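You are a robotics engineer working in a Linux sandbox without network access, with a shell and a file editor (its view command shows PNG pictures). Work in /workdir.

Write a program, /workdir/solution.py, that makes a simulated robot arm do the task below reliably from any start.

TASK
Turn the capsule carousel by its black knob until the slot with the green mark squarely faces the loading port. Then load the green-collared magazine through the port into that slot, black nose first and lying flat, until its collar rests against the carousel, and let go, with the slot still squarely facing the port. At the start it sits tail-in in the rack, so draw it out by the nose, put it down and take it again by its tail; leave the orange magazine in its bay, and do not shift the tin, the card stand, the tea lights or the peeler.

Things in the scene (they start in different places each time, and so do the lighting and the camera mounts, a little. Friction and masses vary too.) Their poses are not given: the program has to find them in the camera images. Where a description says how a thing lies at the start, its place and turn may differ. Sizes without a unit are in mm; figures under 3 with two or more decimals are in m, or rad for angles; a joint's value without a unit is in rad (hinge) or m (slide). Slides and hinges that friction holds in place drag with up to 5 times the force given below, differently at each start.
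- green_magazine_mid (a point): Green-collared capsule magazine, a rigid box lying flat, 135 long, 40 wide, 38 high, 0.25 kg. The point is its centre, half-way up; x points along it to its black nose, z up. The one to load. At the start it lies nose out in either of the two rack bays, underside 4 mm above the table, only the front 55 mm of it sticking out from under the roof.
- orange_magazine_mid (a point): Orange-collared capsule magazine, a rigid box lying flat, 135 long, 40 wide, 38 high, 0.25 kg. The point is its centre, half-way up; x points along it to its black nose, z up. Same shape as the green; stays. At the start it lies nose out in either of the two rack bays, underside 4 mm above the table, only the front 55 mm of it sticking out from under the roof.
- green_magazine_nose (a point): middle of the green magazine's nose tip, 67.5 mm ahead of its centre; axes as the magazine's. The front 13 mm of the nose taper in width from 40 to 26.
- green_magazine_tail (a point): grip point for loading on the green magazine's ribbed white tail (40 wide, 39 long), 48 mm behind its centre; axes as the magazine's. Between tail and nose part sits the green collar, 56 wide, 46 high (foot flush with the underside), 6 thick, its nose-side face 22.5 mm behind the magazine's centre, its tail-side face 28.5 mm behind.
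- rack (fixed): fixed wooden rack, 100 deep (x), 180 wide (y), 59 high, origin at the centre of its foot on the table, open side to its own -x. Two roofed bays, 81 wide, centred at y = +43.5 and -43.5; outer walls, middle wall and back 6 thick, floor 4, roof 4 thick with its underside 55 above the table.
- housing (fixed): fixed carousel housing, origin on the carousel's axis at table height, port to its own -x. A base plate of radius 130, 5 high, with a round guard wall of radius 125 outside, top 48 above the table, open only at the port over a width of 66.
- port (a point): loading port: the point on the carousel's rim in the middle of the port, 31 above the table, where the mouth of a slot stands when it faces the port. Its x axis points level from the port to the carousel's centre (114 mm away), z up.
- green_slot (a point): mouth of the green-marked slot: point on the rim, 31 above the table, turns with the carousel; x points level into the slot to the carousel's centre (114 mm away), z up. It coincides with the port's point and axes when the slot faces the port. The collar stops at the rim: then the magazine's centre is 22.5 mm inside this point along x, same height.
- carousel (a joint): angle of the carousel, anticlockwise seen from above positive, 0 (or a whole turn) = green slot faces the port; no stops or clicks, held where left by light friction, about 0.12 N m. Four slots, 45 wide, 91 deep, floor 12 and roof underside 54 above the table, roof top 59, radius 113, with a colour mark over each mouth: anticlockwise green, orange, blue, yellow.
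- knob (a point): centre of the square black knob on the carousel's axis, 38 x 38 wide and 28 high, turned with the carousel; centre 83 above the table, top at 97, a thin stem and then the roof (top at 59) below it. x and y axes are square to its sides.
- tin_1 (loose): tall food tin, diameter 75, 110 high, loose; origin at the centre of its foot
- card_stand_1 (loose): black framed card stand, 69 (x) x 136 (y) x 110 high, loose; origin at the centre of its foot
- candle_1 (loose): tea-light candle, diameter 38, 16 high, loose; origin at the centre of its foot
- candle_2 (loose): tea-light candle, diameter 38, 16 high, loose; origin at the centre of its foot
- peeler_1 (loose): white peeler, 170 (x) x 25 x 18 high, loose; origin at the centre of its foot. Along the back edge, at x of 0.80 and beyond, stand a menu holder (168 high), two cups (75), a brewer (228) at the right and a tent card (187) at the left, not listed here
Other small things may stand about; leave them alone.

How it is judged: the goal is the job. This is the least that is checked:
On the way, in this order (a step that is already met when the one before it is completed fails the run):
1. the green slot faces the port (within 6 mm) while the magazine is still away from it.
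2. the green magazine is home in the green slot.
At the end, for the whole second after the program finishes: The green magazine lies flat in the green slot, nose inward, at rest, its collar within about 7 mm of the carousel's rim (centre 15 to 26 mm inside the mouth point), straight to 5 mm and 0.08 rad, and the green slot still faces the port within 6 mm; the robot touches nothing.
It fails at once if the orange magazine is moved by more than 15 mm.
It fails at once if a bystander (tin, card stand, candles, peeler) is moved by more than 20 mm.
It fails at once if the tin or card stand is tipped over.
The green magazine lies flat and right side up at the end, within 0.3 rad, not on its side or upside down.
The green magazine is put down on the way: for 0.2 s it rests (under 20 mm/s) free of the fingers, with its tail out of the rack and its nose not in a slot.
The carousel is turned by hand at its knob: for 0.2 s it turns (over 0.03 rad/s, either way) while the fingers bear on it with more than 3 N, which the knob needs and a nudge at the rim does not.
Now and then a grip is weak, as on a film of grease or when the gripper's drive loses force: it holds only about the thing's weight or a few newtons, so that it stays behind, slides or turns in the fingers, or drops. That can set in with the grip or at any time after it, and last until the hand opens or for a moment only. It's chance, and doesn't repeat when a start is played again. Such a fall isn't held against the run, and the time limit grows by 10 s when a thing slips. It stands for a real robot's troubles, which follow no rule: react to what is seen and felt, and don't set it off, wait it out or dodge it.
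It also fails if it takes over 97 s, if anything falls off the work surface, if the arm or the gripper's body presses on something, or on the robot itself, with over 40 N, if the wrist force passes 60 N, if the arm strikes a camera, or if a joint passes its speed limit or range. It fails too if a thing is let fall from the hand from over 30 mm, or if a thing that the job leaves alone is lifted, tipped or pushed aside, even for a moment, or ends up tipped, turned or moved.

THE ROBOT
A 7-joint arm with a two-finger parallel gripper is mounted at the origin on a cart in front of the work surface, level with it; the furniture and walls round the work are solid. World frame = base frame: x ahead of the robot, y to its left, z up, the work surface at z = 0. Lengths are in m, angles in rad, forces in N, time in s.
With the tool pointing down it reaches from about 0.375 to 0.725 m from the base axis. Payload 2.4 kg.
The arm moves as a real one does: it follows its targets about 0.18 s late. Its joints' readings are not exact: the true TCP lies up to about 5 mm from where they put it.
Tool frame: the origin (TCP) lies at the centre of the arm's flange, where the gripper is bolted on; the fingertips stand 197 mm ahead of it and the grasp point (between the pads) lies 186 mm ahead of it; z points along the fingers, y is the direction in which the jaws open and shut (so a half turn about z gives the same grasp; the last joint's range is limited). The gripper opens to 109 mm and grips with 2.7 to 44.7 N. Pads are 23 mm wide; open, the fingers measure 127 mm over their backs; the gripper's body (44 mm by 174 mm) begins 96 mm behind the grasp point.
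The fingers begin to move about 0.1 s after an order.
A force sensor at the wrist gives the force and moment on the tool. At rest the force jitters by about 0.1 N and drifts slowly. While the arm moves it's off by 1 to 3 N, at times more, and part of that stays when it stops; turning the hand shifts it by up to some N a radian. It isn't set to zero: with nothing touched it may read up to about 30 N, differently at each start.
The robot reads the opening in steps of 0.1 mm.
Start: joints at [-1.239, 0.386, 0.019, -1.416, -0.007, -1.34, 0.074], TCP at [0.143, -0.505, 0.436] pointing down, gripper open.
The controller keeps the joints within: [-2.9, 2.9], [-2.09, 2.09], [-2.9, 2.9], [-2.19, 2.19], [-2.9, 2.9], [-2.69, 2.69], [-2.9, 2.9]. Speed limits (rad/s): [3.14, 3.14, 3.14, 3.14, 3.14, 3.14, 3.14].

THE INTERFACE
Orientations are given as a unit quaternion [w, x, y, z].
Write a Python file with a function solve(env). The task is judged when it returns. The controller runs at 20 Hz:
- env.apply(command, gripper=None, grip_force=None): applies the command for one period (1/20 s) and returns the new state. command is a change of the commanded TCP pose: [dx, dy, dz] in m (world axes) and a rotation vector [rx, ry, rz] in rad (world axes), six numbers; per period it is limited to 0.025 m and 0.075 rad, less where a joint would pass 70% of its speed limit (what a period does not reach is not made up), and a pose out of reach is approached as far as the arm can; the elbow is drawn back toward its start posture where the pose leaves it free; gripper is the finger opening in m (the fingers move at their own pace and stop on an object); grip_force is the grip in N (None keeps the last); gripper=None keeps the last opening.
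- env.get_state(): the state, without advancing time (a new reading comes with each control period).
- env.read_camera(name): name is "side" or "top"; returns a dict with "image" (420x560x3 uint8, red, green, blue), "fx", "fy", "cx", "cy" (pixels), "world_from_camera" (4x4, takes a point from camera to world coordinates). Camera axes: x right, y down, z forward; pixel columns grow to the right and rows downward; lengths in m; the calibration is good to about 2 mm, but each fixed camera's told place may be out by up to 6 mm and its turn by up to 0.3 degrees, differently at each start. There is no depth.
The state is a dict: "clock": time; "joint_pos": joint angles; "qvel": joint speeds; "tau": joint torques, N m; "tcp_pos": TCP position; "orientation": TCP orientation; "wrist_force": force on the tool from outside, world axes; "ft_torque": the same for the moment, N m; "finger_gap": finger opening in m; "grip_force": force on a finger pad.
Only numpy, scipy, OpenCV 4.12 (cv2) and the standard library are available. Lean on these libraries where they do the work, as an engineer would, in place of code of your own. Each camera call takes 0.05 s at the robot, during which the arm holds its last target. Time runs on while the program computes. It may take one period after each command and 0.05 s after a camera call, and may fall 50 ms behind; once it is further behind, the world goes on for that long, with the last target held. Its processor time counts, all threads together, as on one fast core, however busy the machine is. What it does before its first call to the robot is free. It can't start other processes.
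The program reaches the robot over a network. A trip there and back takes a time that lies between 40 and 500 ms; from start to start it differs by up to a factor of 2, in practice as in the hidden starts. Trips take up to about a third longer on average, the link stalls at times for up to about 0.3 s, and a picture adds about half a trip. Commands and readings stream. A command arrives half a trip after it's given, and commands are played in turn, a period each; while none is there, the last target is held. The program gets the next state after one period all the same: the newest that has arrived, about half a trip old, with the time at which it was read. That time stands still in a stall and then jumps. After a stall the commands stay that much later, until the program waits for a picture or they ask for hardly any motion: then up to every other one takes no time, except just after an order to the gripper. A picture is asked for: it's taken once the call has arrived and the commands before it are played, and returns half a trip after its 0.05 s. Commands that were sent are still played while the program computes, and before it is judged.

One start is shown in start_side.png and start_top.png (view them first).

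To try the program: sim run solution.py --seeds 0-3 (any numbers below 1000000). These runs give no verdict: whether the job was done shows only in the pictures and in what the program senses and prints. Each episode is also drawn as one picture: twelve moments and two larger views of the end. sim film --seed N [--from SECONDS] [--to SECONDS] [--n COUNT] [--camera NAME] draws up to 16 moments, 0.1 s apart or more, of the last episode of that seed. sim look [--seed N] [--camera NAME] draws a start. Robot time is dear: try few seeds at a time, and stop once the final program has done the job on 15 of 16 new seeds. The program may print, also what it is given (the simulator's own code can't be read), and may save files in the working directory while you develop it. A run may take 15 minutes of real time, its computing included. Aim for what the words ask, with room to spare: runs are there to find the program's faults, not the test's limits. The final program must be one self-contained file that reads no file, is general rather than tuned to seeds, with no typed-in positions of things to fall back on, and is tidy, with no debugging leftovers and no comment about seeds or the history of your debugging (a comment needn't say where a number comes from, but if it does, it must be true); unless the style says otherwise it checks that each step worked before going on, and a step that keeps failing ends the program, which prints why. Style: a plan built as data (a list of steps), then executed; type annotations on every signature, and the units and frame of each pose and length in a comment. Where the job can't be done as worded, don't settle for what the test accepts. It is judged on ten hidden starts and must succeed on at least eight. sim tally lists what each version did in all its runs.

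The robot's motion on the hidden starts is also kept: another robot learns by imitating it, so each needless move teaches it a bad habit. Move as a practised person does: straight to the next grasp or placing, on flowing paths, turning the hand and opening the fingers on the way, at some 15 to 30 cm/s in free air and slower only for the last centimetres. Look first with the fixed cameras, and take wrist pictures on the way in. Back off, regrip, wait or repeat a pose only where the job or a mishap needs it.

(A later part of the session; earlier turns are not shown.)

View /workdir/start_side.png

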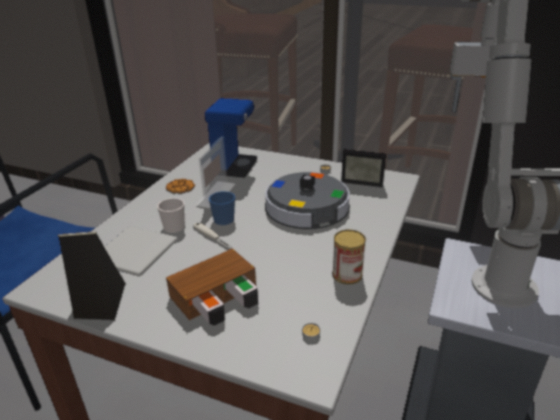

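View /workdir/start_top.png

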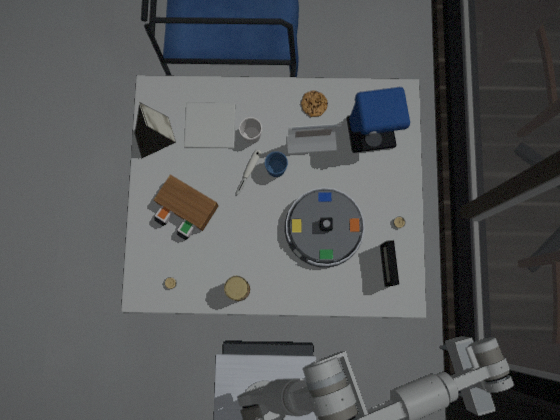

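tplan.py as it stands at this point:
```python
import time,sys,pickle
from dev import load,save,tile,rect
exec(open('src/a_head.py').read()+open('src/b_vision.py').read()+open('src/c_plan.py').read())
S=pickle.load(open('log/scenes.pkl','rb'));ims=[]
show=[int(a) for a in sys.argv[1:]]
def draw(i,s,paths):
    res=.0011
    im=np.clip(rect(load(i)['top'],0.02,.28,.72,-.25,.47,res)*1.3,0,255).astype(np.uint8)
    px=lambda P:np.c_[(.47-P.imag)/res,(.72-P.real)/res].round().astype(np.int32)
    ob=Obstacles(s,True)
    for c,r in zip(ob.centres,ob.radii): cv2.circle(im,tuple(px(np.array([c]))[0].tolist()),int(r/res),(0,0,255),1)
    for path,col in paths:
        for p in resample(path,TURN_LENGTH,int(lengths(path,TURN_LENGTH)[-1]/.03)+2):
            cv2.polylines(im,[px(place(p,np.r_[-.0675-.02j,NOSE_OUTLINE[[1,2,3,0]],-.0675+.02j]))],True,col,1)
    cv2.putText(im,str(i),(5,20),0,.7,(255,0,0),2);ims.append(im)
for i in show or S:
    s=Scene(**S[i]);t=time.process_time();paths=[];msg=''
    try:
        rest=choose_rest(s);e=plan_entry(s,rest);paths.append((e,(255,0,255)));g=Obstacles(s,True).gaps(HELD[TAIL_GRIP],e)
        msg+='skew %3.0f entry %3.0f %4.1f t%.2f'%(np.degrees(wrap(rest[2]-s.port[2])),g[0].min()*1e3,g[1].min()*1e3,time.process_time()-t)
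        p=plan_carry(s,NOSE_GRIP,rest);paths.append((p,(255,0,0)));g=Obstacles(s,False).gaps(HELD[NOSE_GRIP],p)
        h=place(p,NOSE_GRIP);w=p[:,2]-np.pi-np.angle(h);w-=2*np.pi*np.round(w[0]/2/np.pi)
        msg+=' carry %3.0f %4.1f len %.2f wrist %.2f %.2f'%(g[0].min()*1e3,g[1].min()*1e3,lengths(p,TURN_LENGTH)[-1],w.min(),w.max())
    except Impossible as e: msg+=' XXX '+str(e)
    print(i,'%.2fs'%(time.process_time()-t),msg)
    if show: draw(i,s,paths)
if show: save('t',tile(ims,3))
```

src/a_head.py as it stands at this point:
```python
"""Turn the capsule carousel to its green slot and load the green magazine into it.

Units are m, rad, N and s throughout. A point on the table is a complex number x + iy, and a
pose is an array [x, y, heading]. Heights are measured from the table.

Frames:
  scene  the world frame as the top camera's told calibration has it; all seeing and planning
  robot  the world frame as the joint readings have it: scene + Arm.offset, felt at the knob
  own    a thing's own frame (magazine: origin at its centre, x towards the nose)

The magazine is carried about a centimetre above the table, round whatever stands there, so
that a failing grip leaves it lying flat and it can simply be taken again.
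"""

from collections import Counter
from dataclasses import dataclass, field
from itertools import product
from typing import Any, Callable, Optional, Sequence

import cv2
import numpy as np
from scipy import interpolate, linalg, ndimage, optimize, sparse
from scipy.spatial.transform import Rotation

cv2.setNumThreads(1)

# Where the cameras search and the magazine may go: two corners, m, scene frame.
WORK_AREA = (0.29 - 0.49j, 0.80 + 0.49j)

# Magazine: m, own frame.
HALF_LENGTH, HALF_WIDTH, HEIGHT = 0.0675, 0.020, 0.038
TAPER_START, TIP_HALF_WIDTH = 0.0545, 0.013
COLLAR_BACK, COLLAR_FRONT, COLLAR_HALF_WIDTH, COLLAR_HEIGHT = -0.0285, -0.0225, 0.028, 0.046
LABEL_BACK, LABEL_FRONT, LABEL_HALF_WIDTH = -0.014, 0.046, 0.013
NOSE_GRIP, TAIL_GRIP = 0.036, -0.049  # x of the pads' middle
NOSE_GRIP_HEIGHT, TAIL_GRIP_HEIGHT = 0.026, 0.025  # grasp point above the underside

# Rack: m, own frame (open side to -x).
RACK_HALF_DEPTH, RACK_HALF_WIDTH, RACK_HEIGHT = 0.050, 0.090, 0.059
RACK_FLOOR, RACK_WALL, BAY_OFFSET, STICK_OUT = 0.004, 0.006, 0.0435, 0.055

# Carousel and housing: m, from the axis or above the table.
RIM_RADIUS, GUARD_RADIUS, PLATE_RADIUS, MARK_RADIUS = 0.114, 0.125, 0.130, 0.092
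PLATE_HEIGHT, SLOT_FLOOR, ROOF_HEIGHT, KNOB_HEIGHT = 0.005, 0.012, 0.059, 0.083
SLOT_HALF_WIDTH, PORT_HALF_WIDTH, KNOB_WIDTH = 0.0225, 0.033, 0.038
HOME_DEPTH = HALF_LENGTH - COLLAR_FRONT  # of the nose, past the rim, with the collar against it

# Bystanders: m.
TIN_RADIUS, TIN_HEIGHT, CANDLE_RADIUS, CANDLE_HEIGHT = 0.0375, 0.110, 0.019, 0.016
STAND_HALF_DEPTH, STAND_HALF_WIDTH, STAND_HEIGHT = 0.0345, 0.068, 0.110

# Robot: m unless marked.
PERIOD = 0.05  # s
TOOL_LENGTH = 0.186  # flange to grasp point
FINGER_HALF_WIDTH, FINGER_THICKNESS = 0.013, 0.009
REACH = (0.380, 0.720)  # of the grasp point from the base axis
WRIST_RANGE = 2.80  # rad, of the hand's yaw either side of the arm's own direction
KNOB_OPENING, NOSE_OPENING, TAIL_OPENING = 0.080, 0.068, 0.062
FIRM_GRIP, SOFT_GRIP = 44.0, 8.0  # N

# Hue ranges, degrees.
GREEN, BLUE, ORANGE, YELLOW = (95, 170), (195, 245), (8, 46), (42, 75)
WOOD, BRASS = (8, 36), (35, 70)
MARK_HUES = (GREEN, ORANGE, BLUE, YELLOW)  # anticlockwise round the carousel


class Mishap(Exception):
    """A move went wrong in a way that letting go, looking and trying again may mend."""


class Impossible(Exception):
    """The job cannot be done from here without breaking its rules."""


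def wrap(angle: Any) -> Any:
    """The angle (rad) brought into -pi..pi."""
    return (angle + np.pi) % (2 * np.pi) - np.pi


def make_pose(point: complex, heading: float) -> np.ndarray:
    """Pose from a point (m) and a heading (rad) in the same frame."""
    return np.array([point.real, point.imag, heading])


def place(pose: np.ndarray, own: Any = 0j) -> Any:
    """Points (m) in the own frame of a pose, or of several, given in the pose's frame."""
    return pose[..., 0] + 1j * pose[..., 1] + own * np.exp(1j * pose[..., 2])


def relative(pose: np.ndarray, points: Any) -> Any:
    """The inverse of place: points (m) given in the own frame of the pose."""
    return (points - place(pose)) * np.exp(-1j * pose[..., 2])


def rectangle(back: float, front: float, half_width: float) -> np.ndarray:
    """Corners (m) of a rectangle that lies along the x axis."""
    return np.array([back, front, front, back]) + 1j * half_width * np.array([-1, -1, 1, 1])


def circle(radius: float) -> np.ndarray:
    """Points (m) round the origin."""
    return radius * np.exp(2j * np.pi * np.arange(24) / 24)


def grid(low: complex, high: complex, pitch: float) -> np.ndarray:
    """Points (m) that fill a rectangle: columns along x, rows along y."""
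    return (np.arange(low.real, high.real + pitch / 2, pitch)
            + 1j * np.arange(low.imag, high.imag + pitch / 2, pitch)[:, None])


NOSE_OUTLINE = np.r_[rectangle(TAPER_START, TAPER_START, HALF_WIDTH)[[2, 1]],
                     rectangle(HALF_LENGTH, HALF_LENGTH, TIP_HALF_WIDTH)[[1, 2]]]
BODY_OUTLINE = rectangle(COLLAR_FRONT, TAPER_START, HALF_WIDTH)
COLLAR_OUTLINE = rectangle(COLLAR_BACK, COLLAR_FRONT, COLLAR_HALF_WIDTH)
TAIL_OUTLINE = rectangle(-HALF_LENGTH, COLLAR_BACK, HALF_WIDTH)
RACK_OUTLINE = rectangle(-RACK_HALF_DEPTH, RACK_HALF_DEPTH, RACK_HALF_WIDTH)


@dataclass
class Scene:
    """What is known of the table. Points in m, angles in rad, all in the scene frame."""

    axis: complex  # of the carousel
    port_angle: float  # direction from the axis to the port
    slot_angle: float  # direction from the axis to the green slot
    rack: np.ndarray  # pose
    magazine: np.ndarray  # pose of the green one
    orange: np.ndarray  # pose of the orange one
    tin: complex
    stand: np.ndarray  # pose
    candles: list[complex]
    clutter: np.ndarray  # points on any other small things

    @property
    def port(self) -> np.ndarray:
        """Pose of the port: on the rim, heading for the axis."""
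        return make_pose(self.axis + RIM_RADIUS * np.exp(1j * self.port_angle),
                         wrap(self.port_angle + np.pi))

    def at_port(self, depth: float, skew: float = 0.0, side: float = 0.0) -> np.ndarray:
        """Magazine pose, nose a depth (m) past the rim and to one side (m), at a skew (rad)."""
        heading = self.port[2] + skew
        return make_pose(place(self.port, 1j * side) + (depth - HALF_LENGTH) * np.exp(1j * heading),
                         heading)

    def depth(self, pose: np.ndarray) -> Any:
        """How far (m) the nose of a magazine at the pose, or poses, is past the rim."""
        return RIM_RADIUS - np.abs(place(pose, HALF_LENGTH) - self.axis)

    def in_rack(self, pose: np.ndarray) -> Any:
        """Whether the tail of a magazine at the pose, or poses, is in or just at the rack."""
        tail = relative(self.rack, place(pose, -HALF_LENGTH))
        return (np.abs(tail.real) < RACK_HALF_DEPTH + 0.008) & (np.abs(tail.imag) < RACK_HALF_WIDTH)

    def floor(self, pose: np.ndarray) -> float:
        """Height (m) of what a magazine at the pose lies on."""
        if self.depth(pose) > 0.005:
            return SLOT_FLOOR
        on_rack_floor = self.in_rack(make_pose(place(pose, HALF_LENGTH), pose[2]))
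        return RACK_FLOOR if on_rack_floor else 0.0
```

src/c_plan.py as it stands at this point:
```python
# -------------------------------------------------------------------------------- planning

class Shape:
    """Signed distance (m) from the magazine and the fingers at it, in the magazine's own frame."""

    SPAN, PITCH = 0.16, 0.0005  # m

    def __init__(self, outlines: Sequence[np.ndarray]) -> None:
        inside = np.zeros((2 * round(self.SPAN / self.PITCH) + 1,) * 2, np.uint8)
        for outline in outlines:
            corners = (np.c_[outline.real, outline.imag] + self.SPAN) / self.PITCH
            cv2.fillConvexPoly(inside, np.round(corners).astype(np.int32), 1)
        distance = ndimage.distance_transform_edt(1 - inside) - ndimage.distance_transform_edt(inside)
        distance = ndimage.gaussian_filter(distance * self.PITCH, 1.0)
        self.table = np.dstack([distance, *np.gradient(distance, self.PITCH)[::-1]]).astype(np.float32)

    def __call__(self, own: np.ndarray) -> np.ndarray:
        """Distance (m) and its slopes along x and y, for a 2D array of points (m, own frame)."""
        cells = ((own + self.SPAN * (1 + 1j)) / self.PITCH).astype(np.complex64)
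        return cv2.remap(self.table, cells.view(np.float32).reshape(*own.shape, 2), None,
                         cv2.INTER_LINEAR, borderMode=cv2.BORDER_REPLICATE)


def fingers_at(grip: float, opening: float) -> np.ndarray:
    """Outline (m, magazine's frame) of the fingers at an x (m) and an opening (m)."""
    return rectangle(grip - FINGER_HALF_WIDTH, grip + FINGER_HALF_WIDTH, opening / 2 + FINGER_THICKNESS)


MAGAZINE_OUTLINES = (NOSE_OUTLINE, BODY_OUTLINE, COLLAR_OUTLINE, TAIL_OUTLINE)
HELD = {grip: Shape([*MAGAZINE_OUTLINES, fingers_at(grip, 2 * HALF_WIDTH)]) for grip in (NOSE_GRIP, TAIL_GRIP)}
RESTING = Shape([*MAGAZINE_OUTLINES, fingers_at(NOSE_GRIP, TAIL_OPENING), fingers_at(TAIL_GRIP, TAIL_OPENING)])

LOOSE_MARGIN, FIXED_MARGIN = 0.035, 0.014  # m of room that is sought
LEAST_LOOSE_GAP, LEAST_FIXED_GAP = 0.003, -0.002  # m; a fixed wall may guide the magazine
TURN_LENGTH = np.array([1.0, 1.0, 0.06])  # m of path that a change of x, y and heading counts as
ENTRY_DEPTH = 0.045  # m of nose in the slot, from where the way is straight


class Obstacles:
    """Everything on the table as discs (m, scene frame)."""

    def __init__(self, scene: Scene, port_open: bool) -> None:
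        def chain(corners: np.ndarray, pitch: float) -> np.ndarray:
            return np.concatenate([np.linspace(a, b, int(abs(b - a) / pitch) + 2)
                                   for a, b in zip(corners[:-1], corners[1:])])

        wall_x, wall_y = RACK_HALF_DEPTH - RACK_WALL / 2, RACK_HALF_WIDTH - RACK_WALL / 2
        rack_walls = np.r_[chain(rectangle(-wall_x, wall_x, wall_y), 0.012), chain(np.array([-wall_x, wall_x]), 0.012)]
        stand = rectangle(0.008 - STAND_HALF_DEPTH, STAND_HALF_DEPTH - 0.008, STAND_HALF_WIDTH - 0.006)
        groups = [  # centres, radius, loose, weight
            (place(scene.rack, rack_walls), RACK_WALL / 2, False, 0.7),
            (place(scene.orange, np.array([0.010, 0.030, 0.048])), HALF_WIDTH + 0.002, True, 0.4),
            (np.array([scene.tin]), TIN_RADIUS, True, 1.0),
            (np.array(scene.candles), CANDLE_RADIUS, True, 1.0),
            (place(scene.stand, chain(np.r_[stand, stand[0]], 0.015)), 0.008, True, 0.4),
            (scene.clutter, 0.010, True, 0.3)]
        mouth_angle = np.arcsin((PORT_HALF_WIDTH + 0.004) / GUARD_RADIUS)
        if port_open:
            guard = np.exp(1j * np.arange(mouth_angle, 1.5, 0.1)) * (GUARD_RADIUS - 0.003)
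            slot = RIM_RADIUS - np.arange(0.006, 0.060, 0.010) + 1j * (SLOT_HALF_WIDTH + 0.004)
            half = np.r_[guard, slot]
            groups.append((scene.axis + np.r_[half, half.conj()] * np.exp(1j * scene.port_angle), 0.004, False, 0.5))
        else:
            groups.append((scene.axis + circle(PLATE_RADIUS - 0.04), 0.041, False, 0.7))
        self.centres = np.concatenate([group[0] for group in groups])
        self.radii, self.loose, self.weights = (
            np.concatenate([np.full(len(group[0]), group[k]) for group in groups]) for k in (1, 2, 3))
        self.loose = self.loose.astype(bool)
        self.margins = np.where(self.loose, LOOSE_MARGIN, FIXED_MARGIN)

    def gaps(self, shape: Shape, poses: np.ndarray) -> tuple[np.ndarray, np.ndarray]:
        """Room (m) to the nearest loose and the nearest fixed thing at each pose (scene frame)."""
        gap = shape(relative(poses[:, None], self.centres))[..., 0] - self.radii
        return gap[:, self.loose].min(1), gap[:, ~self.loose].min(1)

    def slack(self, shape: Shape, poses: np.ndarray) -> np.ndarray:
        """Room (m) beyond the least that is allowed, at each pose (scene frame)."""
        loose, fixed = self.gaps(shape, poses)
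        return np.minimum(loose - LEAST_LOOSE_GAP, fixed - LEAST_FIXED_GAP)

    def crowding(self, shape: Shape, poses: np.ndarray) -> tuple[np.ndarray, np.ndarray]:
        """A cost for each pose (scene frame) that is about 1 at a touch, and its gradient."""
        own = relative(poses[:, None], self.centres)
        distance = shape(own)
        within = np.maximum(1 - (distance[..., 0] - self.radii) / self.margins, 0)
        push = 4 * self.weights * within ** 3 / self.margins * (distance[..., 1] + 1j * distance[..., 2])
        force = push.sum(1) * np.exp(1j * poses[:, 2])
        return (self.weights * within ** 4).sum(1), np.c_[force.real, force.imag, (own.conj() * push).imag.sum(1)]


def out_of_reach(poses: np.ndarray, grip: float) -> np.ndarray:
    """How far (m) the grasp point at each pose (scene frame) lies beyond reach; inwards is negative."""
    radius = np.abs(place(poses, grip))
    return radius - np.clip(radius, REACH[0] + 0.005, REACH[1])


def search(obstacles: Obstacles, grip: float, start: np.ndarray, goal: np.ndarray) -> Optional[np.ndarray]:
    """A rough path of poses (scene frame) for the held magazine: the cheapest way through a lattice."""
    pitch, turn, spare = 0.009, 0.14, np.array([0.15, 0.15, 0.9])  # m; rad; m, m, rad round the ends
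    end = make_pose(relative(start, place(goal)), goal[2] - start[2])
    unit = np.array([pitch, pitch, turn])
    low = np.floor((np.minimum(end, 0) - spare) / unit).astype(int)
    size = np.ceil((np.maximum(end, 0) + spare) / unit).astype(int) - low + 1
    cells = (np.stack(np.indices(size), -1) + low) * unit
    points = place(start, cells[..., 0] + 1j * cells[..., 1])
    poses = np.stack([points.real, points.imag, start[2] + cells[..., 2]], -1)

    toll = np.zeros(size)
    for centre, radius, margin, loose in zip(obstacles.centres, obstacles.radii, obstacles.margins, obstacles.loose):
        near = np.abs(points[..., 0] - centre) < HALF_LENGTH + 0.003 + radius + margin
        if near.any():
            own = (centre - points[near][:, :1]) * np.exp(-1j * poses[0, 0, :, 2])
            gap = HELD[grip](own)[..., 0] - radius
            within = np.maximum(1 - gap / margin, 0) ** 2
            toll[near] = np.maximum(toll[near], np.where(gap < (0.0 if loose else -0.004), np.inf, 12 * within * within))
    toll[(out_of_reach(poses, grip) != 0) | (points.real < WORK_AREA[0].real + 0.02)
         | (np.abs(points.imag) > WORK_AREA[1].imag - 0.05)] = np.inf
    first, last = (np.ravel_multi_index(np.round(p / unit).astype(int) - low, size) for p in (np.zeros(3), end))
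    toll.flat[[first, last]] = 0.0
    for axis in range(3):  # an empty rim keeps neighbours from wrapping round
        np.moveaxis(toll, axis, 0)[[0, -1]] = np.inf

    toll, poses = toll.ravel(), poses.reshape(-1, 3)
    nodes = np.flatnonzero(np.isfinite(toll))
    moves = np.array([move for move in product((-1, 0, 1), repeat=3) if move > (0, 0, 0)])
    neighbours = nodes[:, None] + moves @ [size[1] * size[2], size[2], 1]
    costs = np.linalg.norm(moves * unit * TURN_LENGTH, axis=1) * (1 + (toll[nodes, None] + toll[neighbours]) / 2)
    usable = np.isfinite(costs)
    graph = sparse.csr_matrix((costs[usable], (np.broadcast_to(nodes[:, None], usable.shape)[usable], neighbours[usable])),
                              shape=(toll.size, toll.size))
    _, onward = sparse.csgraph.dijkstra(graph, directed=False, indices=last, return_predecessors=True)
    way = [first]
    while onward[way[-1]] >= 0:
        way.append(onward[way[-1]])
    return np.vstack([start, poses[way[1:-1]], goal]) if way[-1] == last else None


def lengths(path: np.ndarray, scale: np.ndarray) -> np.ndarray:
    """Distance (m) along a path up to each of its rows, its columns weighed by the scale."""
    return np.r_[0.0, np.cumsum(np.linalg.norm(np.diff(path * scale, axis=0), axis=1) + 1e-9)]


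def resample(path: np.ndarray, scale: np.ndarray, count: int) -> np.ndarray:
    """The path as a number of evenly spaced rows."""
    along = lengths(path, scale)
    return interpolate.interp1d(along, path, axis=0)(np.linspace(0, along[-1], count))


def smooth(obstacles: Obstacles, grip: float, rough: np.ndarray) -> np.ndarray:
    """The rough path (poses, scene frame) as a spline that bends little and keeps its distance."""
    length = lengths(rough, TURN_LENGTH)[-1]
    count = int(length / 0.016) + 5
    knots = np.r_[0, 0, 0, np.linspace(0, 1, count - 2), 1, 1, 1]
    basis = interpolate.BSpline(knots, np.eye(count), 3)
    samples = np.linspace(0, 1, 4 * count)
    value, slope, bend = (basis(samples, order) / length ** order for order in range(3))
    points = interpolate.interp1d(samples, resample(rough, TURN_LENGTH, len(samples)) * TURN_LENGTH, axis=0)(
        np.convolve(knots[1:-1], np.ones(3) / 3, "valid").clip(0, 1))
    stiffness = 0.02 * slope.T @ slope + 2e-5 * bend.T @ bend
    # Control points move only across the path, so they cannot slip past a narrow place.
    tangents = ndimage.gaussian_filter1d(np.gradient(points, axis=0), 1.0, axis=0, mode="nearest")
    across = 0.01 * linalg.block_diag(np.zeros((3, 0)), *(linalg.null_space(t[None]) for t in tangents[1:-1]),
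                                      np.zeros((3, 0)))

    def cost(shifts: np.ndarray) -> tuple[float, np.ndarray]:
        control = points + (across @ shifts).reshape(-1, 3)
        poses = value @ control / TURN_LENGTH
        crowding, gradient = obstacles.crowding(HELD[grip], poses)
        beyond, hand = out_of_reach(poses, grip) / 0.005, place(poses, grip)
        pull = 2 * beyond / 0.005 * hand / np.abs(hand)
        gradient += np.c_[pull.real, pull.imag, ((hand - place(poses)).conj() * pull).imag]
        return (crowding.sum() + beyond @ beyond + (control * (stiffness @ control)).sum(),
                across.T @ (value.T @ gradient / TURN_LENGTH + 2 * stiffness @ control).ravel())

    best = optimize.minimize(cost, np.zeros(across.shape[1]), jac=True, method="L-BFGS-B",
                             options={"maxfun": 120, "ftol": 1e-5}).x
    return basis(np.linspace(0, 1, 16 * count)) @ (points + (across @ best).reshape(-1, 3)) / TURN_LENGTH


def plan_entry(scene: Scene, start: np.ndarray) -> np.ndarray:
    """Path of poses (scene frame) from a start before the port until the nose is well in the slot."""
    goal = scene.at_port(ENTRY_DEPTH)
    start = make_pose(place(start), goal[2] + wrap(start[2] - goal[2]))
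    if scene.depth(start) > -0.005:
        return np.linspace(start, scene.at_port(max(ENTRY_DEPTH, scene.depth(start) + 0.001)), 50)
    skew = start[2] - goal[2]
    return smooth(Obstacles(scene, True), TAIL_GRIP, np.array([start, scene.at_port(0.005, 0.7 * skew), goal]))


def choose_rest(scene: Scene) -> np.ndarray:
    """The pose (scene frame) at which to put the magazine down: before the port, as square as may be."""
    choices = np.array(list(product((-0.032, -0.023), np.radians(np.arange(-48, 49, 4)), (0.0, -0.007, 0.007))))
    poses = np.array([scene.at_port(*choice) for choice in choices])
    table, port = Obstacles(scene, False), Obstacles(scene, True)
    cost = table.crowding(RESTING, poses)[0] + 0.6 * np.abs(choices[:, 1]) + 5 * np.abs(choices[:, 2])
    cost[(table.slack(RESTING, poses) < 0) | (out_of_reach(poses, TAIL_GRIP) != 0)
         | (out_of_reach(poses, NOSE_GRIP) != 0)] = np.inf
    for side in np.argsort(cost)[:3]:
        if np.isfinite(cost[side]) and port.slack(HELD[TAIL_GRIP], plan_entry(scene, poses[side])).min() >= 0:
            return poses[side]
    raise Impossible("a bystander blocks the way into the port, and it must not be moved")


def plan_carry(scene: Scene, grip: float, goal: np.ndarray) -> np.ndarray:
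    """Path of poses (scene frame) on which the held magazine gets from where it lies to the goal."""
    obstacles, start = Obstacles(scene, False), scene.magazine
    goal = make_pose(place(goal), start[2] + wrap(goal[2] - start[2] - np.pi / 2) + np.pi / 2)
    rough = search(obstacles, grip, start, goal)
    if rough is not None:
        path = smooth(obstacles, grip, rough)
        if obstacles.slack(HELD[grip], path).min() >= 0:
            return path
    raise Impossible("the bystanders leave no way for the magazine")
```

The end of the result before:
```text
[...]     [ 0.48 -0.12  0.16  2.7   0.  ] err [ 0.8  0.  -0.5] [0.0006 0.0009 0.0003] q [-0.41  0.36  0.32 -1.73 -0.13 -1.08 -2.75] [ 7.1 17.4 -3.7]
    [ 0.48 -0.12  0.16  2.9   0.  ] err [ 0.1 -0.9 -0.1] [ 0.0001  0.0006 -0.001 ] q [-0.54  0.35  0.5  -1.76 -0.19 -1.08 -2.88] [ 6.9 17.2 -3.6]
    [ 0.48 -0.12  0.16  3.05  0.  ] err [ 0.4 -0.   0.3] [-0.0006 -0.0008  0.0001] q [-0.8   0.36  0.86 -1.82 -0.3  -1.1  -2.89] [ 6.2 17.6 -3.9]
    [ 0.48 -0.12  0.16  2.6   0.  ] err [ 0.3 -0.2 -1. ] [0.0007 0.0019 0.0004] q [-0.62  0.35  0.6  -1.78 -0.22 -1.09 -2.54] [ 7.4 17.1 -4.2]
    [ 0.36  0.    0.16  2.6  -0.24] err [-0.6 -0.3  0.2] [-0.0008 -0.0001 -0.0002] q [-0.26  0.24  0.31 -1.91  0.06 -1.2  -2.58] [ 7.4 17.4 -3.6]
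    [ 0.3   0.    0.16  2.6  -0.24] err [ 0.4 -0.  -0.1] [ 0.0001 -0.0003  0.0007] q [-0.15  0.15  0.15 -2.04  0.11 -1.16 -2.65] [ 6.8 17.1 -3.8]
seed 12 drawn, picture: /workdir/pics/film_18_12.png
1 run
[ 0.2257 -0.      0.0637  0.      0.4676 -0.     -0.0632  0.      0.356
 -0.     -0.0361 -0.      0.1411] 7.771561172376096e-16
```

```bash
cd /workdir; python3 - <<'E'
s=open('src/a_head.py').read()
s=s.replace('''REACH = (0.380, 0.720)  # of the grasp point from the base axis
WRIST_RANGE = 2.80  # rad, of the hand's yaw either side of the arm's own direction
''','''WRIST_LEVER = 0.327  # wrist joint to grasp point
REACH = (0.380, 0.720)  # of the wrist from the base axis
WRIST_RANGE = 2.75  # rad, of the hand's yaw either side of the arm's own direction
LEANS = (0.0, 0.12, 0.24)  # rad, of the hand towards the nose, to reach a tail near the base
''')
s=s.replace('''The magazine is carried about a centimetre above the table, round whatever stands there, so
that a failing grip leaves it lying flat and it can simply be taken again.''','''Where there is room the magazine is carried a centimetre above the table, round whatever stands
there, so that a failing grip leaves it lying flat and it can simply be taken again.''')
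open('src/a_head.py','w').write(s)

s=open('src/c_plan.py').read()
s=s.replace('''HELD = {grip: Shape([*MAGAZINE_OUTLINES, fingers_at(grip, 2 * HALF_WIDTH)]) for grip in (NOSE_GRIP, TAIL_GRIP)}
''','''HELD = {x: Shape([*MAGAZINE_OUTLINES, fingers_at(x, 2 * HALF_WIDTH)]) for x in (NOSE_GRIP, TAIL_GRIP)}
''')
s=s.replace('''class Obstacles:''','''@dataclass(frozen=True)
class Grip:
    """How the hand holds the magazine."""

    x: float  # m, of the pads' middle in the magazine's frame
    height: float  # m, of the grasp point above the underside
    lean: float = 0.0  # rad, towards the nose

    @property
    def shape(self) -> Shape:
        """The magazine with the fingers on it."""
        return HELD[NOSE_GRIP if self.x > 0 else TAIL_GRIP]

    def wrist(self, poses: np.ndarray) -> np.ndarray:
        """The point (m, scene frame) below the wrist at each pose of the magazine."""
        return place(poses, self.x + WRIST_LEVER * np.sin(self.lean))

    def out_of_reach(self, poses: np.ndarray) -> np.ndarray:
        """How far (m) the wrist is beyond reach at each pose (scene frame); inwards is negative."""
        radius = np.abs(self.wrist(poses))
        return radius - np.clip(radius, REACH[0] + 0.005, REACH[1])


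BY_NOSE = Grip(NOSE_GRIP, NOSE_GRIP_HEIGHT)
# A leaning hand grips further back and higher, to keep off the collar and above the tin.
BY_TAIL = [Grip(TAIL_GRIP - 0.025 * lean, TAIL_GRIP_HEIGHT + 0.02 * lean, lean) for lean in LEANS]


@dataclass
class Route:
    """A way for the held magazine."""

    grip: Grip
    poses: np.ndarray  # scene frame
    heights: np.ndarray  # m, of the underside
    speeds: np.ndarray  # m/s at most


class Obstacles:''')
a=s.index('def out_of_reach(poses');b=s.index('def lengths')
s=s[:a]+'''class Lattice:
    """The cheapest ways for the held magazine over the table from a start, on a grid of poses."""

    UNIT = np.array([0.009, 0.009, 0.14])  # m, m, rad between nodes
    SPARE = np.array([0.20, 0.13, 0.9])  # m, m, rad of grid beyond the two ends

    def __init__(self, obstacles: Obstacles, grip: Grip, start: np.ndarray, goal: np.ndarray) -> None:
        end = make_pose(relative(start, place(goal)), goal[2] - start[2])
        low = np.floor((np.minimum(end, 0) - self.SPARE) / self.UNIT).astype(int)
        size = np.ceil((np.maximum(end, 0) + self.SPARE) / self.UNIT).astype(int) - low + 1
        cells = (np.stack(np.indices(size), -1) + low) * self.UNIT
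        points = place(start, cells[..., 0] + 1j * cells[..., 1])
        poses = np.stack([points.real, points.imag, start[2] + cells[..., 2]], -1)

        toll = np.zeros(size)
        for centre, radius, margin, loose in zip(obstacles.centres, obstacles.radii, obstacles.margins, obstacles.loose):
            near = np.abs(points[..., 0] - centre) < HALF_LENGTH + 0.003 + radius + margin
            if near.any():
                gap = grip.shape((centre - points[near][:, :1]) * np.exp(-1j * poses[0, 0, :, 2]))[..., 0] - radius
                within = np.maximum(1 - gap / margin, 0) ** 2
                toll[near] = np.maximum(toll[near], np.where(gap < (0 if loose else -0.004), np.inf, 12 * within ** 2))
        toll[(grip.out_of_reach(poses) != 0) | (points.real < WORK_AREA[0].real + 0.02)
             | (np.abs(points.imag) > WORK_AREA[1].imag - 0.05)] = np.inf
        self.first, self.last = (np.ravel_multi_index(np.round(pose / self.UNIT).astype(int) - low, size)
                                 for pose in (np.zeros(3), end))
        toll.flat[[self.first, self.last]] = 0.0
        for axis in range(3):  # a closed rim keeps neighbours from wrapping round
            np.moveaxis(toll, axis, 0)[[0, -1]] = np.inf

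        self.toll, self.poses = toll.ravel(), poses.reshape(-1, 3)
        self.poses[self.last] = goal
        nodes = np.flatnonzero(np.isfinite(self.toll))[:, None]
        moves = np.array([move for move in product((-1, 0, 1), repeat=3) if move > (0, 0, 0)])
        neighbours = nodes + moves @ [size[1] * size[2], size[2], 1]
        edges = (np.linalg.norm(moves * self.UNIT * TURN_LENGTH, axis=1)
                 * (1 + (self.toll[nodes] + self.toll[neighbours]) / 2))
        usable = np.isfinite(edges)
        graph = sparse.csr_matrix((edges[usable], (np.broadcast_to(nodes, usable.shape)[usable], neighbours[usable])),
                                  shape=(toll.size, toll.size))
        self.costs, self.previous = sparse.csgraph.dijkstra(graph, directed=False, indices=self.first,
                                                            return_predecessors=True)

    def way_to(self, node: int) -> np.ndarray:
        """The poses (scene frame) from the start to a node."""
        way = [node]
        while self.previous[way[-1]] >= 0:
            way.append(self.previous[way[-1]])
        return self.poses[way[::-1]]


'''+s[b:]
s=s.replace('def smooth(obstacles: Obstacles, grip: float,','def smooth(obstacles: Obstacles, grip: Grip,').replace('obstacles.crowding(HELD[grip], poses)','obstacles.crowding(grip.shape, poses)')
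s=s.replace("beyond, hand = out_of_reach(poses, grip) / 0.005, place(poses, grip)","beyond, wrist = grip.out_of_reach(poses) / 0.005, grip.wrist(poses)").replace("hand / np.abs(hand)","wrist / np.abs(wrist)").replace("((hand - place","((wrist - place")
a=s.index('def plan_entry')
s=s[:a]+'''def ramp(fraction: np.ndarray) -> np.ndarray:
    """A smooth rise from 0 to 1 as the fraction goes from 0 to 1."""
    return (1 - np.cos(np.pi * np.clip(fraction, 0, 1))) / 2


def plan_entry(scene: Scene, start: np.ndarray) -> Route:
    """The route from a start (pose, scene frame) at the port to just past home, by the tail."""
    goal, floor = scene.at_port(ENTRY_DEPTH), scene.floor(start)
    start = make_pose(place(start), goal[2] + wrap(start[2] - goal[2]))
    ends = np.array([start, scene.at_port(0.0, 0.3 * (start[2] - goal[2]))])
    grip = next((grip for grip in BY_TAIL if not grip.out_of_reach(ends).any()), BY_TAIL[-1])
    obstacles = Obstacles(scene, True)
    if scene.depth(start) > -0.003:
        poses = np.linspace(start, scene.at_port(max(ENTRY_DEPTH, scene.depth(start) + 0.005)), 50)
    else:
        poses = smooth(obstacles, grip, np.array([start, scene.at_port(0.005, 0.7 * (start[2] - goal[2])), goal]))
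        if obstacles.slack(grip.shape, poses).min() < 0 or np.abs(grip.out_of_reach(poses)).max() > 0.008:
            raise Impossible("a bystander blocks the way into the port, and it must not be moved")
    poses = np.vstack([poses, np.linspace(poses[-1], scene.at_port(HOME_DEPTH + 0.016), 60)[1:]])
    depth = scene.depth(poses)
    lifted = ramp(0.55 + lengths(poses, TURN_LENGTH) / 0.02) if floor < SLOT_FLOOR else np.ones(len(poses))
    speeds = np.interp(depth, [-0.020, -0.006, 0.012, 0.022, HOME_DEPTH - 0.022, HOME_DEPTH - 0.006],
                       [0.08, 0.022, 0.022, 0.10, 0.10, 0.014])
    return Route(grip, poses, floor + (SLOT_FLOOR + SLOT_LIFT - floor) * lifted, speeds)


def choose_rest(scene: Scene) -> np.ndarray:
    """The pose (scene frame) at which to put the magazine down: before the port, as square as may be."""
    choices = np.array(list(product((-0.032, -0.023), np.radians(np.arange(-56, 57, 4)), (0.0, -0.007, 0.007))))
    poses = np.array([scene.at_port(*choice) for choice in choices])
    table = Obstacles(scene, False)
    cost = table.crowding(RESTING, poses)[0] + 0.6 * np.abs(choices[:, 1]) + 5 * np.abs(choices[:, 2])
    cost[(table.slack(RESTING, poses) < 0) | (BY_NOSE.out_of_reach(poses) != 0)
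         | (BY_TAIL[-1].out_of_reach(poses) != 0)] = np.inf
    for best in np.argsort(cost)[:min(6, np.isfinite(cost).sum())]:
        with suppress(Impossible):
            plan_entry(scene, poses[best])
            return poses[best]
    raise Impossible("a bystander blocks the way into the port, and it must not be moved")


def low_route(scene: Scene, obstacles: Obstacles, rough: np.ndarray) -> Optional[Route]:
    """The route by the nose just above the table along a rough path (poses, scene frame), if it is clear."""
    poses = smooth(obstacles, BY_NOSE, rough)
    slack = obstacles.slack(BY_NOSE.shape, poses)
    if slack.min() < min(slack[0], 0.0):
        return None
    along, floor = lengths(poses, TURN_LENGTH), scene.floor(poses[0])
    in_rack = scene.in_rack(poses)
    free = ramp((along - along[in_rack].max()) / 0.03) if in_rack.any() else np.ones(len(poses))
    lift = floor + 0.0025
    return Route(BY_NOSE, poses, lift + (CARRY_HEIGHT - lift) * free, np.clip(14 * slack, 0.05, CARRY_SPEED))


def over_route(scene: Scene, obstacles: Obstacles, lattice: Lattice, goal: np.ndarray) -> Optional[Route]:
    """The route by the nose that draws the magazine clear, then lifts it over what is in the way."""
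    reached = np.flatnonzero(np.isfinite(lattice.costs) & ~scene.in_rack(lattice.poses) & (lattice.toll < 0.3))
    if not len(reached):
        return None
    clear = reached[np.argmin(lattice.costs[reached] + 0.2 * lattice.toll[reached])]
    if clear == lattice.first:
        out = Route(BY_NOSE, lattice.poses[[clear]], np.array([CARRY_HEIGHT]), np.array([CARRY_SPEED]))
    elif (out := low_route(scene, obstacles, lattice.way_to(clear))) is None:
        return None
    across = np.linspace(out.poses[-1], goal, 40)
    tall = (obstacles.distances(BY_NOSE.shape, across).min(0) < 0.02) * obstacles.heights
    arch = rounded_path(np.array([[*out.poses[-1], out.heights[-1]], [*out.poses[-1], tall.max() + 0.018],
                                  [*goal, tall.max() + 0.018], [*goal, CARRY_HEIGHT]]), np.r_[TURN_LENGTH, 1.0], 0.035)[1:]
    return Route(BY_NOSE, np.vstack([out.poses, arch[:, :3]]), np.r_[out.heights, arch[:, 3]],
                 np.r_[out.speeds, np.full(len(arch), CARRY_SPEED)])


def plan_carry(scene: Scene, goal: np.ndarray) -> Route:
    """The route by the nose from where the magazine lies to the goal (pose, scene frame)."""
    obstacles, start = Obstacles(scene, False), scene.magazine
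    # The wrist has its room for an anticlockwise turn.
    goal = make_pose(place(goal), start[2] + wrap(goal[2] - start[2] - np.pi / 2) + np.pi / 2)
    lattice = Lattice(obstacles, BY_NOSE, start, goal)
    route = None
    if lattice.costs[lattice.last] < lengths(np.array([start, goal]), TURN_LENGTH)[-1] + LONGEST_DETOUR:
        route = low_route(scene, obstacles, np.vstack([start, lattice.way_to(lattice.last)[1:-1], goal]))
    route = route or over_route(scene, obstacles, lattice, goal)
    if route is None:
        raise Impossible("the bystanders leave no way to draw the magazine out")
    return route


'''
s=s.replace('''def smooth(''','''def rounded_path(corners: np.ndarray, scale: np.ndarray, cut: float) -> np.ndarray:
    """A dense path through the rows, each corner rounded off by up to the cut (m) either side."""
    corners = corners[np.r_[True, np.diff(lengths(corners, scale)) > 1e-4]]
    legs = np.diff(lengths(corners, scale))
    rows, u = [corners[:1]], np.linspace(0, 1, 20)[:, None]
    for k in range(1, len(corners) - 1):
        before, after = (corners[k] + (corners[k + way] - corners[k]) * min(0.5, cut / leg)
                         for way, leg in ((-1, legs[k - 1]), (1, legs[k])))
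        rows.append((1 - u) ** 2 * before + 2 * u * (1 - u) * corners[k] + u ** 2 * after)
    return resample(np.vstack([*rows, corners[-1:]]), scale, int(legs.sum() / 0.002) + 3)


def smooth(''')
s=s.replace('''ENTRY_DEPTH =''','''LONGEST_DETOUR = 0.42  # m of lattice cost beyond the straight line; past that, lift it over
CARRY_HEIGHT, SLOT_LIFT = 0.010, 0.0022  # m, of the underside above the table and the slot's floor
CARRY_SPEED = 0.22  # m/s
ENTRY_DEPTH =''')
s=s.replace('# centres, radius, loose, weight','# centres, radius, loose, weight, height').replace('False, 0.7),\n','False, 0.7, RACK_HEIGHT),\n').replace('0.002, True, 0.4)','0.002, True, 0.4, RACK_FLOOR + HEIGHT)').replace('TIN_RADIUS, True, 1.0)','TIN_RADIUS, True, 1.0, TIN_HEIGHT)').replace('CANDLE_RADIUS, True, 1.0)','CANDLE_RADIUS, True, 1.0, CANDLE_HEIGHT)').replace('0.008, True, 0.4)','0.008, True, 0.4, STAND_HEIGHT)').replace('True, 0.3)','True, 0.3, TIN_HEIGHT)').replace('0.004, False, 0.5))','0.004,\n                           False, 0.5, ROOF_HEIGHT))').replace('0.041, False, 0.7))','0.041, False, 0.7, ROOF_HEIGHT))').replace('self.radii, self.loose, self.weights = (','self.radii, self.loose, self.weights, self.heights = (').replace('for k in (1, 2, 3))','for k in range(1, 5))')
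a=s.index('    def gaps');b=s.index('    def crowding')
s=s[:a]+'''    def distances(self, shape: Shape, poses: np.ndarray) -> np.ndarray:
        """Room (m) between the shape at each pose (scene frame; rows) and each disc (columns)."""
        return shape(relative(poses[:, None], self.centres))[..., 0] - self.radii

    def slack(self, shape: Shape, poses: np.ndarray) -> np.ndarray:
        """Room (m) beyond the least that is allowed, at each pose (scene frame)."""
        return (self.distances(shape, poses) - np.where(self.loose, LEAST_LOOSE_GAP, LEAST_FIXED_GAP)).min(1)

'''+s[b:]
open('src/c_plan.py','w').write(s)
s=open('src/a_head.py').read().replace('from dataclasses import dataclass, field','from contextlib import suppress\nfrom dataclasses import dataclass')
open('src/a_head.py','w').write(s)

t=open('tplan.py').read()
a=t.index('        rest=choose');b=t.index('    except Imp')
t=t[:a]+'''        def gaps(o,r,m=None):
            d=o.distances(r.grip.shape,r.poses)+(r.heights[:,None]>o.heights+.005)
            return d[:,o.loose].min()*1e3,d[:,~o.loose].min()*1e3
        rest=choose_rest(s);e=plan_entry(s,rest);paths.append((e.poses[:-55],(255,0,255)));e.poses=e.poses[:-55];e.heights=e.heights[:-55]
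        msg+='skew %3.0f lean %.2f entry %3.0f %4.1f'%(np.degrees(wrap(rest[2]-s.port[2])),e.grip.lean,*gaps(Obstacles(s,True),e))
        r=plan_carry(s,rest);p=r.poses;paths.append((p,(255,0,0)))
        h=place(p,NOSE_GRIP);w=p[:,2]-np.pi-np.angle(h);w-=2*np.pi*np.round(w[0]/2/np.pi)
        msg+=' carry %3.0f %4.1f len %.2f wrist %.2f %.2f rmin %.3f h %.0f'%(*gaps(Obstacles(s,False),r),lengths(p,TURN_LENGTH)[-1],w.min(),w.max(),abs(h).min(),r.heights.max()*1e3)
'''+t[b:]
open('tplan.py','w').write(t)
E
OMP_NUM_THREADS=1 python3 tplan.py
```

```text
0 0.08s skew   0 lean 0.00 entry  59  2.5 carry  37 10.8 len 0.27 wrist -0.02 2.20 rmin 0.531 h 10
1 0.11s skew  28 lean 0.24 entry  12  2.2 carry  26 10.4 len 0.39 wrist -0.12 3.05 rmin 0.416 h 10
2 0.08s skew   0 lean 0.00 entry  44  2.5 carry  21  7.0 len 0.60 wrist -1.44 2.80 rmin 0.428 h 128
3 0.02s  XXX a bystander blocks the way into the port, and it must not be moved
4 0.09s skew   0 lean 0.00 entry  56  2.5 carry  18 11.5 len 0.43 wrist -0.65 2.21 rmin 0.452 h 10
5 0.12s skew   0 lean 0.00 entry  34  2.5 carry  29 10.9 len 0.64 wrist -0.72 2.33 rmin 0.414 h 10
6 0.13s skew   0 lean 0.00 entry  42  2.5 carry  28  9.6 len 0.63 wrist -0.59 2.47 rmin 0.385 h 10
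7 0.08s skew   0 lean 0.00 entry  49  2.5 carry  28 11.8 len 0.32 wrist -0.04 2.26 rmin 0.527 h 10
8 0.11s skew   0 lean 0.00 entry  33  2.5 carry  23 11.1 len 0.54 wrist -0.52 2.69 rmin 0.482 h 10
9 0.09s skew   0 lean 0.00 entry  63  2.5 carry  37 10.9 len 0.34 wrist -0.44 2.29 rmin 0.500 h 10
10 0.13s skew   0 lean 0.00 entry  81  2.5 carry  30  9.8 len 0.45 wrist -0.59 2.77 rmin 0.499 h 10
11 0.07s skew   0 lean 0.00 entry  39  2.3 carry  25  8.8 len 0.14 wrist 0.32 2.10 rmin 0.465 h 10
12 0.07s skew   0 lean 0.00 entry  72  2.5 carry  33 10.6 len 0.21 wrist -0.12 2.09 rmin 0.513 h 10
13 0.09s skew   0 lean 0.00 entry  29  2.5 carry  25  7.0 len 0.31 wrist -0.01 2.29 rmin 0.549 h 10
14 0.06s skew   0 lean 0.00 entry  93  2.5 carry  38 11.2 len 0.46 wrist -1.01 2.82 rmin 0.401 h 128
15 0.08s skew   8 lean 0.00 entry  67  1.7 carry  28  9.9 len 0.21 wrist -0.20 2.29 rmin 0.468 h 10
100 0.09s skew   0 lean 0.00 entry  42  2.5 carry  17 10.3 len 0.37 wrist -0.42 2.17 rmin 0.527 h 10
101 0.10s skew   0 lean 0.00 entry  55  2.5 carry  12 11.5 len 0.50 wrist -0.58 2.62 rmin 0.410 h 10
102 0.07s skew   8 lean 0.00 entry  11  2.2 carry   8  3.8 len 0.20 wrist -0.31 2.31 rmin 0.479 h 10
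103 0.00s  XXX a bystander blocks the way into the port, and it must not be moved
104 0.08s skew   0 lean 0.00 entry  40  2.5 carry  30 10.4 len 0.32 wrist -0.33 2.22 rmin 0.538 h 10
105 0.06s skew   0 lean 0.00 entry  14  2.5 carry  11  6.3 len 0.35 wrist -0.75 2.46 rmin 0.444 h 128
107 0.13s skew   0 lean 0.00 entry  76  2.5 carry  32 11.1 len 0.40 wrist -0.75 2.70 rmin 0.448 h 10
108 0.09s skew   0 lean 0.00 entry  43  2.5 carry  19 10.5 len 0.35 wrist -0.20 2.39 rmin 0.501 h 10
109 0.11s skew   0 lean 0.00 entry  47  2.5 carry  30 10.9 len 0.36 wrist -0.53 2.35 rmin 0.514 h 10
112 0.11s skew -12 lean 0.00 entry  26  1.3 carry  34 10.6 len 0.36 wrist -0.51 1.94 rmin 0.506 h 10
113 0.00s  XXX a bystander blocks the way into the port, and it must not be moved
114 0.12s skew   0 lean 0.00 entry  67  2.5 carry  29 10.9 len 0.39 wrist -0.55 2.73 rmin 0.517 h 10
115 0.07s skew   0 lean 0.00 entry  86  2.5 carry  35  9.8 len 0.47 wrist -0.71 2.76 rmin 0.466 h 128
116 0.00s  XXX a bystander blocks the way into the port, and it must not be moved
117 0.09s skew   0 lean 0.00 entry  50  2.5 carry  24  7.6 len 0.54 wrist -1.62 2.45 rmin 0.480 h 128
118 0.10s skew   8 lean 0.00 entry  43  1.9 carry  33  9.4 len 0.38 wrist -0.81 2.41 rmin 0.485 h 128
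119 0.13s skew   0 lean 0.00 entry  71  2.5 carry  17  6.8 len 0.53 wrist -2.00 2.22 rmin 0.489 h 10
120 0.11s skew   0 lean 0.00 entry  91  2.5 carry  33 11.1 len 0.39 wrist -0.38 2.71 rmin 0.526 h 10
121 0.10s skew   0 lean 0.00 entry  57  2.5 carry  31 10.7 len 0.37 wrist -0.74 2.61 rmin 0.490 h 10
122 0.14s skew   0 lean 0.00 entry  41  2.5 carry  20  7.5 len 0.51 wrist -0.69 2.35 rmin 0.433 h 10
124 0.07s skew   0 lean 0.00 entry  38  2.5 carry  33  9.9 len 0.53 wrist -1.33 2.67 rmin 0.474 h 128
125 0.09s skew   0 lean 0.00 entry  36  2.5 carry  28  8.0 len 0.35 wrist -0.92 2.28 rmin 0.502 h 10
126 0.00s  XXX a bystander blocks the way into the port, and it must not be moved
127 0.14s skew   0 lean 0.12 entry  94  2.5 carry  26  9.9 len 0.73 wrist -0.84 2.99 rmin 0.437 h 10
128 0.05s skew   0 lean 0.00 entry  47  2.5 carry  38 10.4 len 0.38 wrist -0.21 2.46 rmin 0.401 h 128
129 0.10s  XXX a bystander blocks the way into the port, and it must not be moved
130 0.08s skew   0 lean 0.00 entry  74  2.5 carry  30 10.3 len 0.31 wrist -0.56 2.52 rmin 0.501 h 10
131 0.09s skew   0 lean 0.00 entry  61  2.5 carry  24  8.6 len 0.31 wrist -0.66 2.24 rmin 0.489 h 10
132 0.11s skew   0 lean 0.24 entry  85  2.5 carry  21  8.1 len 0.60 wrist -0.26 3.51 rmin 0.399 h 10
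133 0.06s skew   0 lean 0.00 entry  57  2.5 carry  27  8.5 len 0.41 wrist -1.28 2.58 rmin 0.420 h 128
135 0.06s skew   0 lean 0.00 entry  53  2.5 carry  39 11.7 len 0.49 wrist -0.84 2.95 rmin 0.461 h 128
136 0.11s skew -16 lean 0.00 entry   6  1.5 carry  28 10.0 len 0.44 wrist -0.35 2.37 rmin 0.462 h 10
137 0.07s skew   0 lean 0.00 entry  82  2.5 carry  29 10.8 len 0.46 wrist -0.47 2.66 rmin 0.437 h 128
138 0.11s skew   0 lean 0.00 entry 100  2.5 carry  15 10.2 len 0.46 wrist -0.45 2.83 rmin 0.495 h 10
139 0.07s skew   0 lean 0.00 entry  65  2.5 carry  34 10.9 len 0.30 wrist 0.12 2.19 rmin 0.518 h 10
140 0.05s skew   0 lean 0.00 entry  18  2.5 carry  15 11.1 len 0.33 wrist -0.73 2.29 rmin 0.419 h 128
141 0.08s skew   0 lean 0.00 entry  24  2.5 carry  23  9.9 len 0.33 wrist -0.68 2.21 rmin 0.514 h 10
142 0.00s  XXX a bystander blocks the way into the port, and it must not be moved
143 0.09s skew   0 lean 0.00 entry  40  2.5 carry  32 10.8 len 0.33 wrist -0.20 2.57 rmin 0.465 h 10
144 0.09s skew   0 lean 0.00 entry  57  2.5 carry  18  9.1 len 0.44 wrist -0.60 2.16 rmin 0.488 h 10
145 0.06s skew   0 lean 0.00 entry  17  2.5 carry  13  6.3 len 0.35 wrist -0.83 2.37 rmin 0.410 h 128
146 0.17s skew   0 lean 0.00 entry  55  2.5 carry  18 11.0 len 0.59 wrist -1.09 2.42 rmin 0.459 h 10
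147 0.12s skew   0 lean 0.00 entry  58  2.5 carry  38  9.7 len 0.28 wrist -0.47 2.53 rmin 0.529 h 10
148 0.17s skew   0 lean 0.00 entry  18  2.4 carry  18  9.2 len 0.60 wrist -0.66 2.66 rmin 0.486 h 10
149 0.10s skew  28 lean 0.24 entry   8  1.0 carry  28  9.6 len 0.51 wrist -0.76 3.09 rmin 0.417 h 128
150 0.10s skew   8 lean 0.24 entry  20  2.1 carry  18  5.6 len 0.39 wrist -0.58 2.54 rmin 0.395 h 128
152 0.18s skew  -4 lean 0.24 entry  66  1.9 carry  16 11.2 len 0.60 wrist -0.91 2.85 rmin 0.397 h 10
153 0.09s skew   0 lean 0.00 entry  82  2.5 carry  31 10.8 len 0.42 wrist -0.60 2.80 rmin 0.414 h 128
155 0.11s skew   0 lean 0.00 entry  58  2.5 carry  29 10.4 len 0.40 wrist -0.93 2.58 rmin 0.475 h 10
156 0.08s skew   0 lean 0.00 entry  64  2.5 carry  38 11.5 len 0.47 wrist -0.47 2.37 rmin 0.449 h 128
157 0.09s skew  12 lean 0.00 entry  26  2.2 carry  14  5.7 len 0.21 wrist -0.58 2.30 rmin 0.439 h 10
158 0.11s skew   0 lean 0.00 entry  19  2.5 carry  19  9.5 len 0.38 wrist -0.18 2.56 rmin 0.527 h 10
159 0.10s skew   0 lean 0.00 entry  43  2.5 carry  26  7.2 len 0.40 wrist -1.03 2.37 rmin 0.479 h 10
160 0.10s skew   0 lean 0.00 entry  19  2.5 carry  19 10.0 len 0.39 wrist -0.58 2.62 rmin 0.483 h 10
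161 0.10s skew   0 lean 0.00 entry  35  2.5 carry  16 10.6 len 0.48 wrist -0.71 2.30 rmin 0.425 h 10
162 0.12s  XXX a bystander blocks the way into the port, and it must not be moved
163 0.12s skew   0 lean 0.00 entry  71  2.5 carry  37 10.8 len 0.39 wrist -0.19 2.83 rmin 0.517 h 10
164 0.08s skew   0 lean 0.00 entry  24  2.5 carry  20 10.7 len 0.54 wrist -1.25 2.27 rmin 0.473 h 77
165 0.08s skew   0 lean 0.00 entry  66  2.5 carry  25  7.0 len 0.27 wrist -0.11 2.87 rmin 0.480 h 10
166 0.06s skew   0 lean 0.00 entry  55  2.5 carry  32 11.8 len 0.39 wrist -0.36 2.37 rmin 0.473 h 128
167 0.13s skew  -8 lean 0.00 entry  26  1.5 carry  27 11.0 len 0.31 wrist 0.01 1.97 rmin 0.491 h 10
168 0.13s skew   8 lean 0.12 entry  27  1.5 carry  25 10.0 len 0.37 wrist -0.21 2.87 rmin 0.456 h 10
169 0.12s skew   0 lean 0.00 entry  67  2.5 carry  37  9.7 len 0.36 wrist -0.24 2.65 rmin 0.501 h 10
170 0.08s skew   0 lean 0.00 entry  86  2.5 carry  32 12.1 len 0.41 wrist -0.38 2.82 rmin 0.450 h 128
171 0.10s  XXX a bystander blocks the way into the port, and it must not be moved
172 0.08s skew -24 lean 0.00 entry  17  1.9 carry  25  9.1 len 0.31 wrist -0.35 1.79 rmin 0.438 h 128
173 0.08s  XXX a bystander blocks the way into the port, and it must not be moved
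174 0.09s skew   0 lean 0.00 entry  35  2.5 carry  28 10.6 len 0.34 wrist -0.66 2.41 rmin 0.491 h 10
175 0.07s skew   0 lean 0.00 entry  70  2.5 carry  17  6.8 len 0.51 wrist -1.87 2.18 rmin 0.484 h 77
176 0.13s skew   0 lean 0.00 entry  80  2.5 carry  13  9.3 len 0.61 wrist -0.56 2.87 rmin 0.465 h 10
177 0.07s skew   0 lean 0.00 entry  44  2.5 carry  32  9.4 len 0.50 wrist -1.21 2.60 rmin 0.469 h 128
178 0.15s skew   0 lean 0.00 entry  82  2.5 carry  28 11.8 len 0.60 wrist -0.87 2.80 rmin 0.460 h 10
179 0.13s skew   0 lean 0.00 entry  55  2.5 carry  27 11.7 len 0.47 wrist -0.79 2.19 rmin 0.470 h 10
180 0.09s skew   0 lean 0.00 entry  42  2.5 carry  36 10.7 len 0.22 wrist -0.04 2.28 rmin 0.528 h 10
181 0.14s skew   0 lean 0.00 entry  47  2.5 carry  28 10.6 len 0.74 wrist -1.00 2.59 rmin 0.411 h 10
182 0.11s skew   0 lean 0.00 entry  99  2.5 carry   9  4.1 len 0.39 wrist -0.71 2.63 rmin 0.460 h 10
183 0.13s skew  -8 lean 0.00 entry  24  1.6 carry  21  6.9 len 0.24 wrist -0.10 2.01 rmin 0.513 h 10
185 0.09s  XXX a bystander blocks the way into the port, and it must not be moved
186 0.09s skew   8 lean 0.00 entry  26  1.5 carry  34 11.0 len 0.41 wrist -0.68 2.83 rmin 0.414 h 128
187 0.15s skew  28 lean 0.12 entry  13  2.2 carry  27  9.2 len 0.50 wrist -0.73 3.32 rmin 0.440 h 10
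188 0.15s skew   0 lean 0.00 entry  76  2.5 carry  36 11.6 len 0.41 wrist 0.05 2.71 rmin 0.463 h 10
189 0.08s skew   0 lean 0.00 entry 101  2.5 carry  31 10.2 len 0.43 wrist -0.78 2.85 rmin 0.409 h 128
190 0.14s skew   0 lean 0.00 entry  55  2.5 carry  35 10.9 len 0.41 wrist 0.01 2.71 rmin 0.503 h 10
191 0.13s skew -16 lean 0.00 entry  22  1.5 carry  36 10.7 len 0.26 wrist -0.27 2.10 rmin 0.528 h 10
192 0.09s skew   0 lean 0.00 entry  63  2.5 carry  25  7.1 len 0.42 wrist -0.88 2.21 rmin 0.475 h 10
193 0.12s skew   0 lean 0.00 entry  66  2.5 carry  36 10.9 len 0.26 wrist -0.09 2.28 rmin 0.543 h 10
194 0.11s skew   0 lean 0.00 entry  32  2.5 carry  28 10.8 len 0.35 wrist -0.34 2.45 rmin 0.514 h 10
195 0.24s skew  24 lean 0.12 entry  16  2.0 carry  28  9.6 len 0.53 wrist -0.64 3.27 rmin 0.432 h 10
196 0.06s skew   0 lean 0.00 entry  55  2.5 carry  33 11.5 len 0.55 wrist -0.63 2.87 rmin 0.415 h 128
197 0.16s skew   0 lean 0.00 entry  55  2.5 carry  18 11.0 len 0.62 wrist -1.22 2.53 rmin 0.487 h 10
198 0.08s skew   0 lean 0.00 entry  55  2.5 carry  21 11.5 len 0.35 wrist -0.30 2.52 rmin 0.437 h 10
199 0.05s skew   0 lean 0.00 entry  46  2.5 carry  31 11.4 len 0.39 wrist -0.69 2.24 rmin 0.461 h 128
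```

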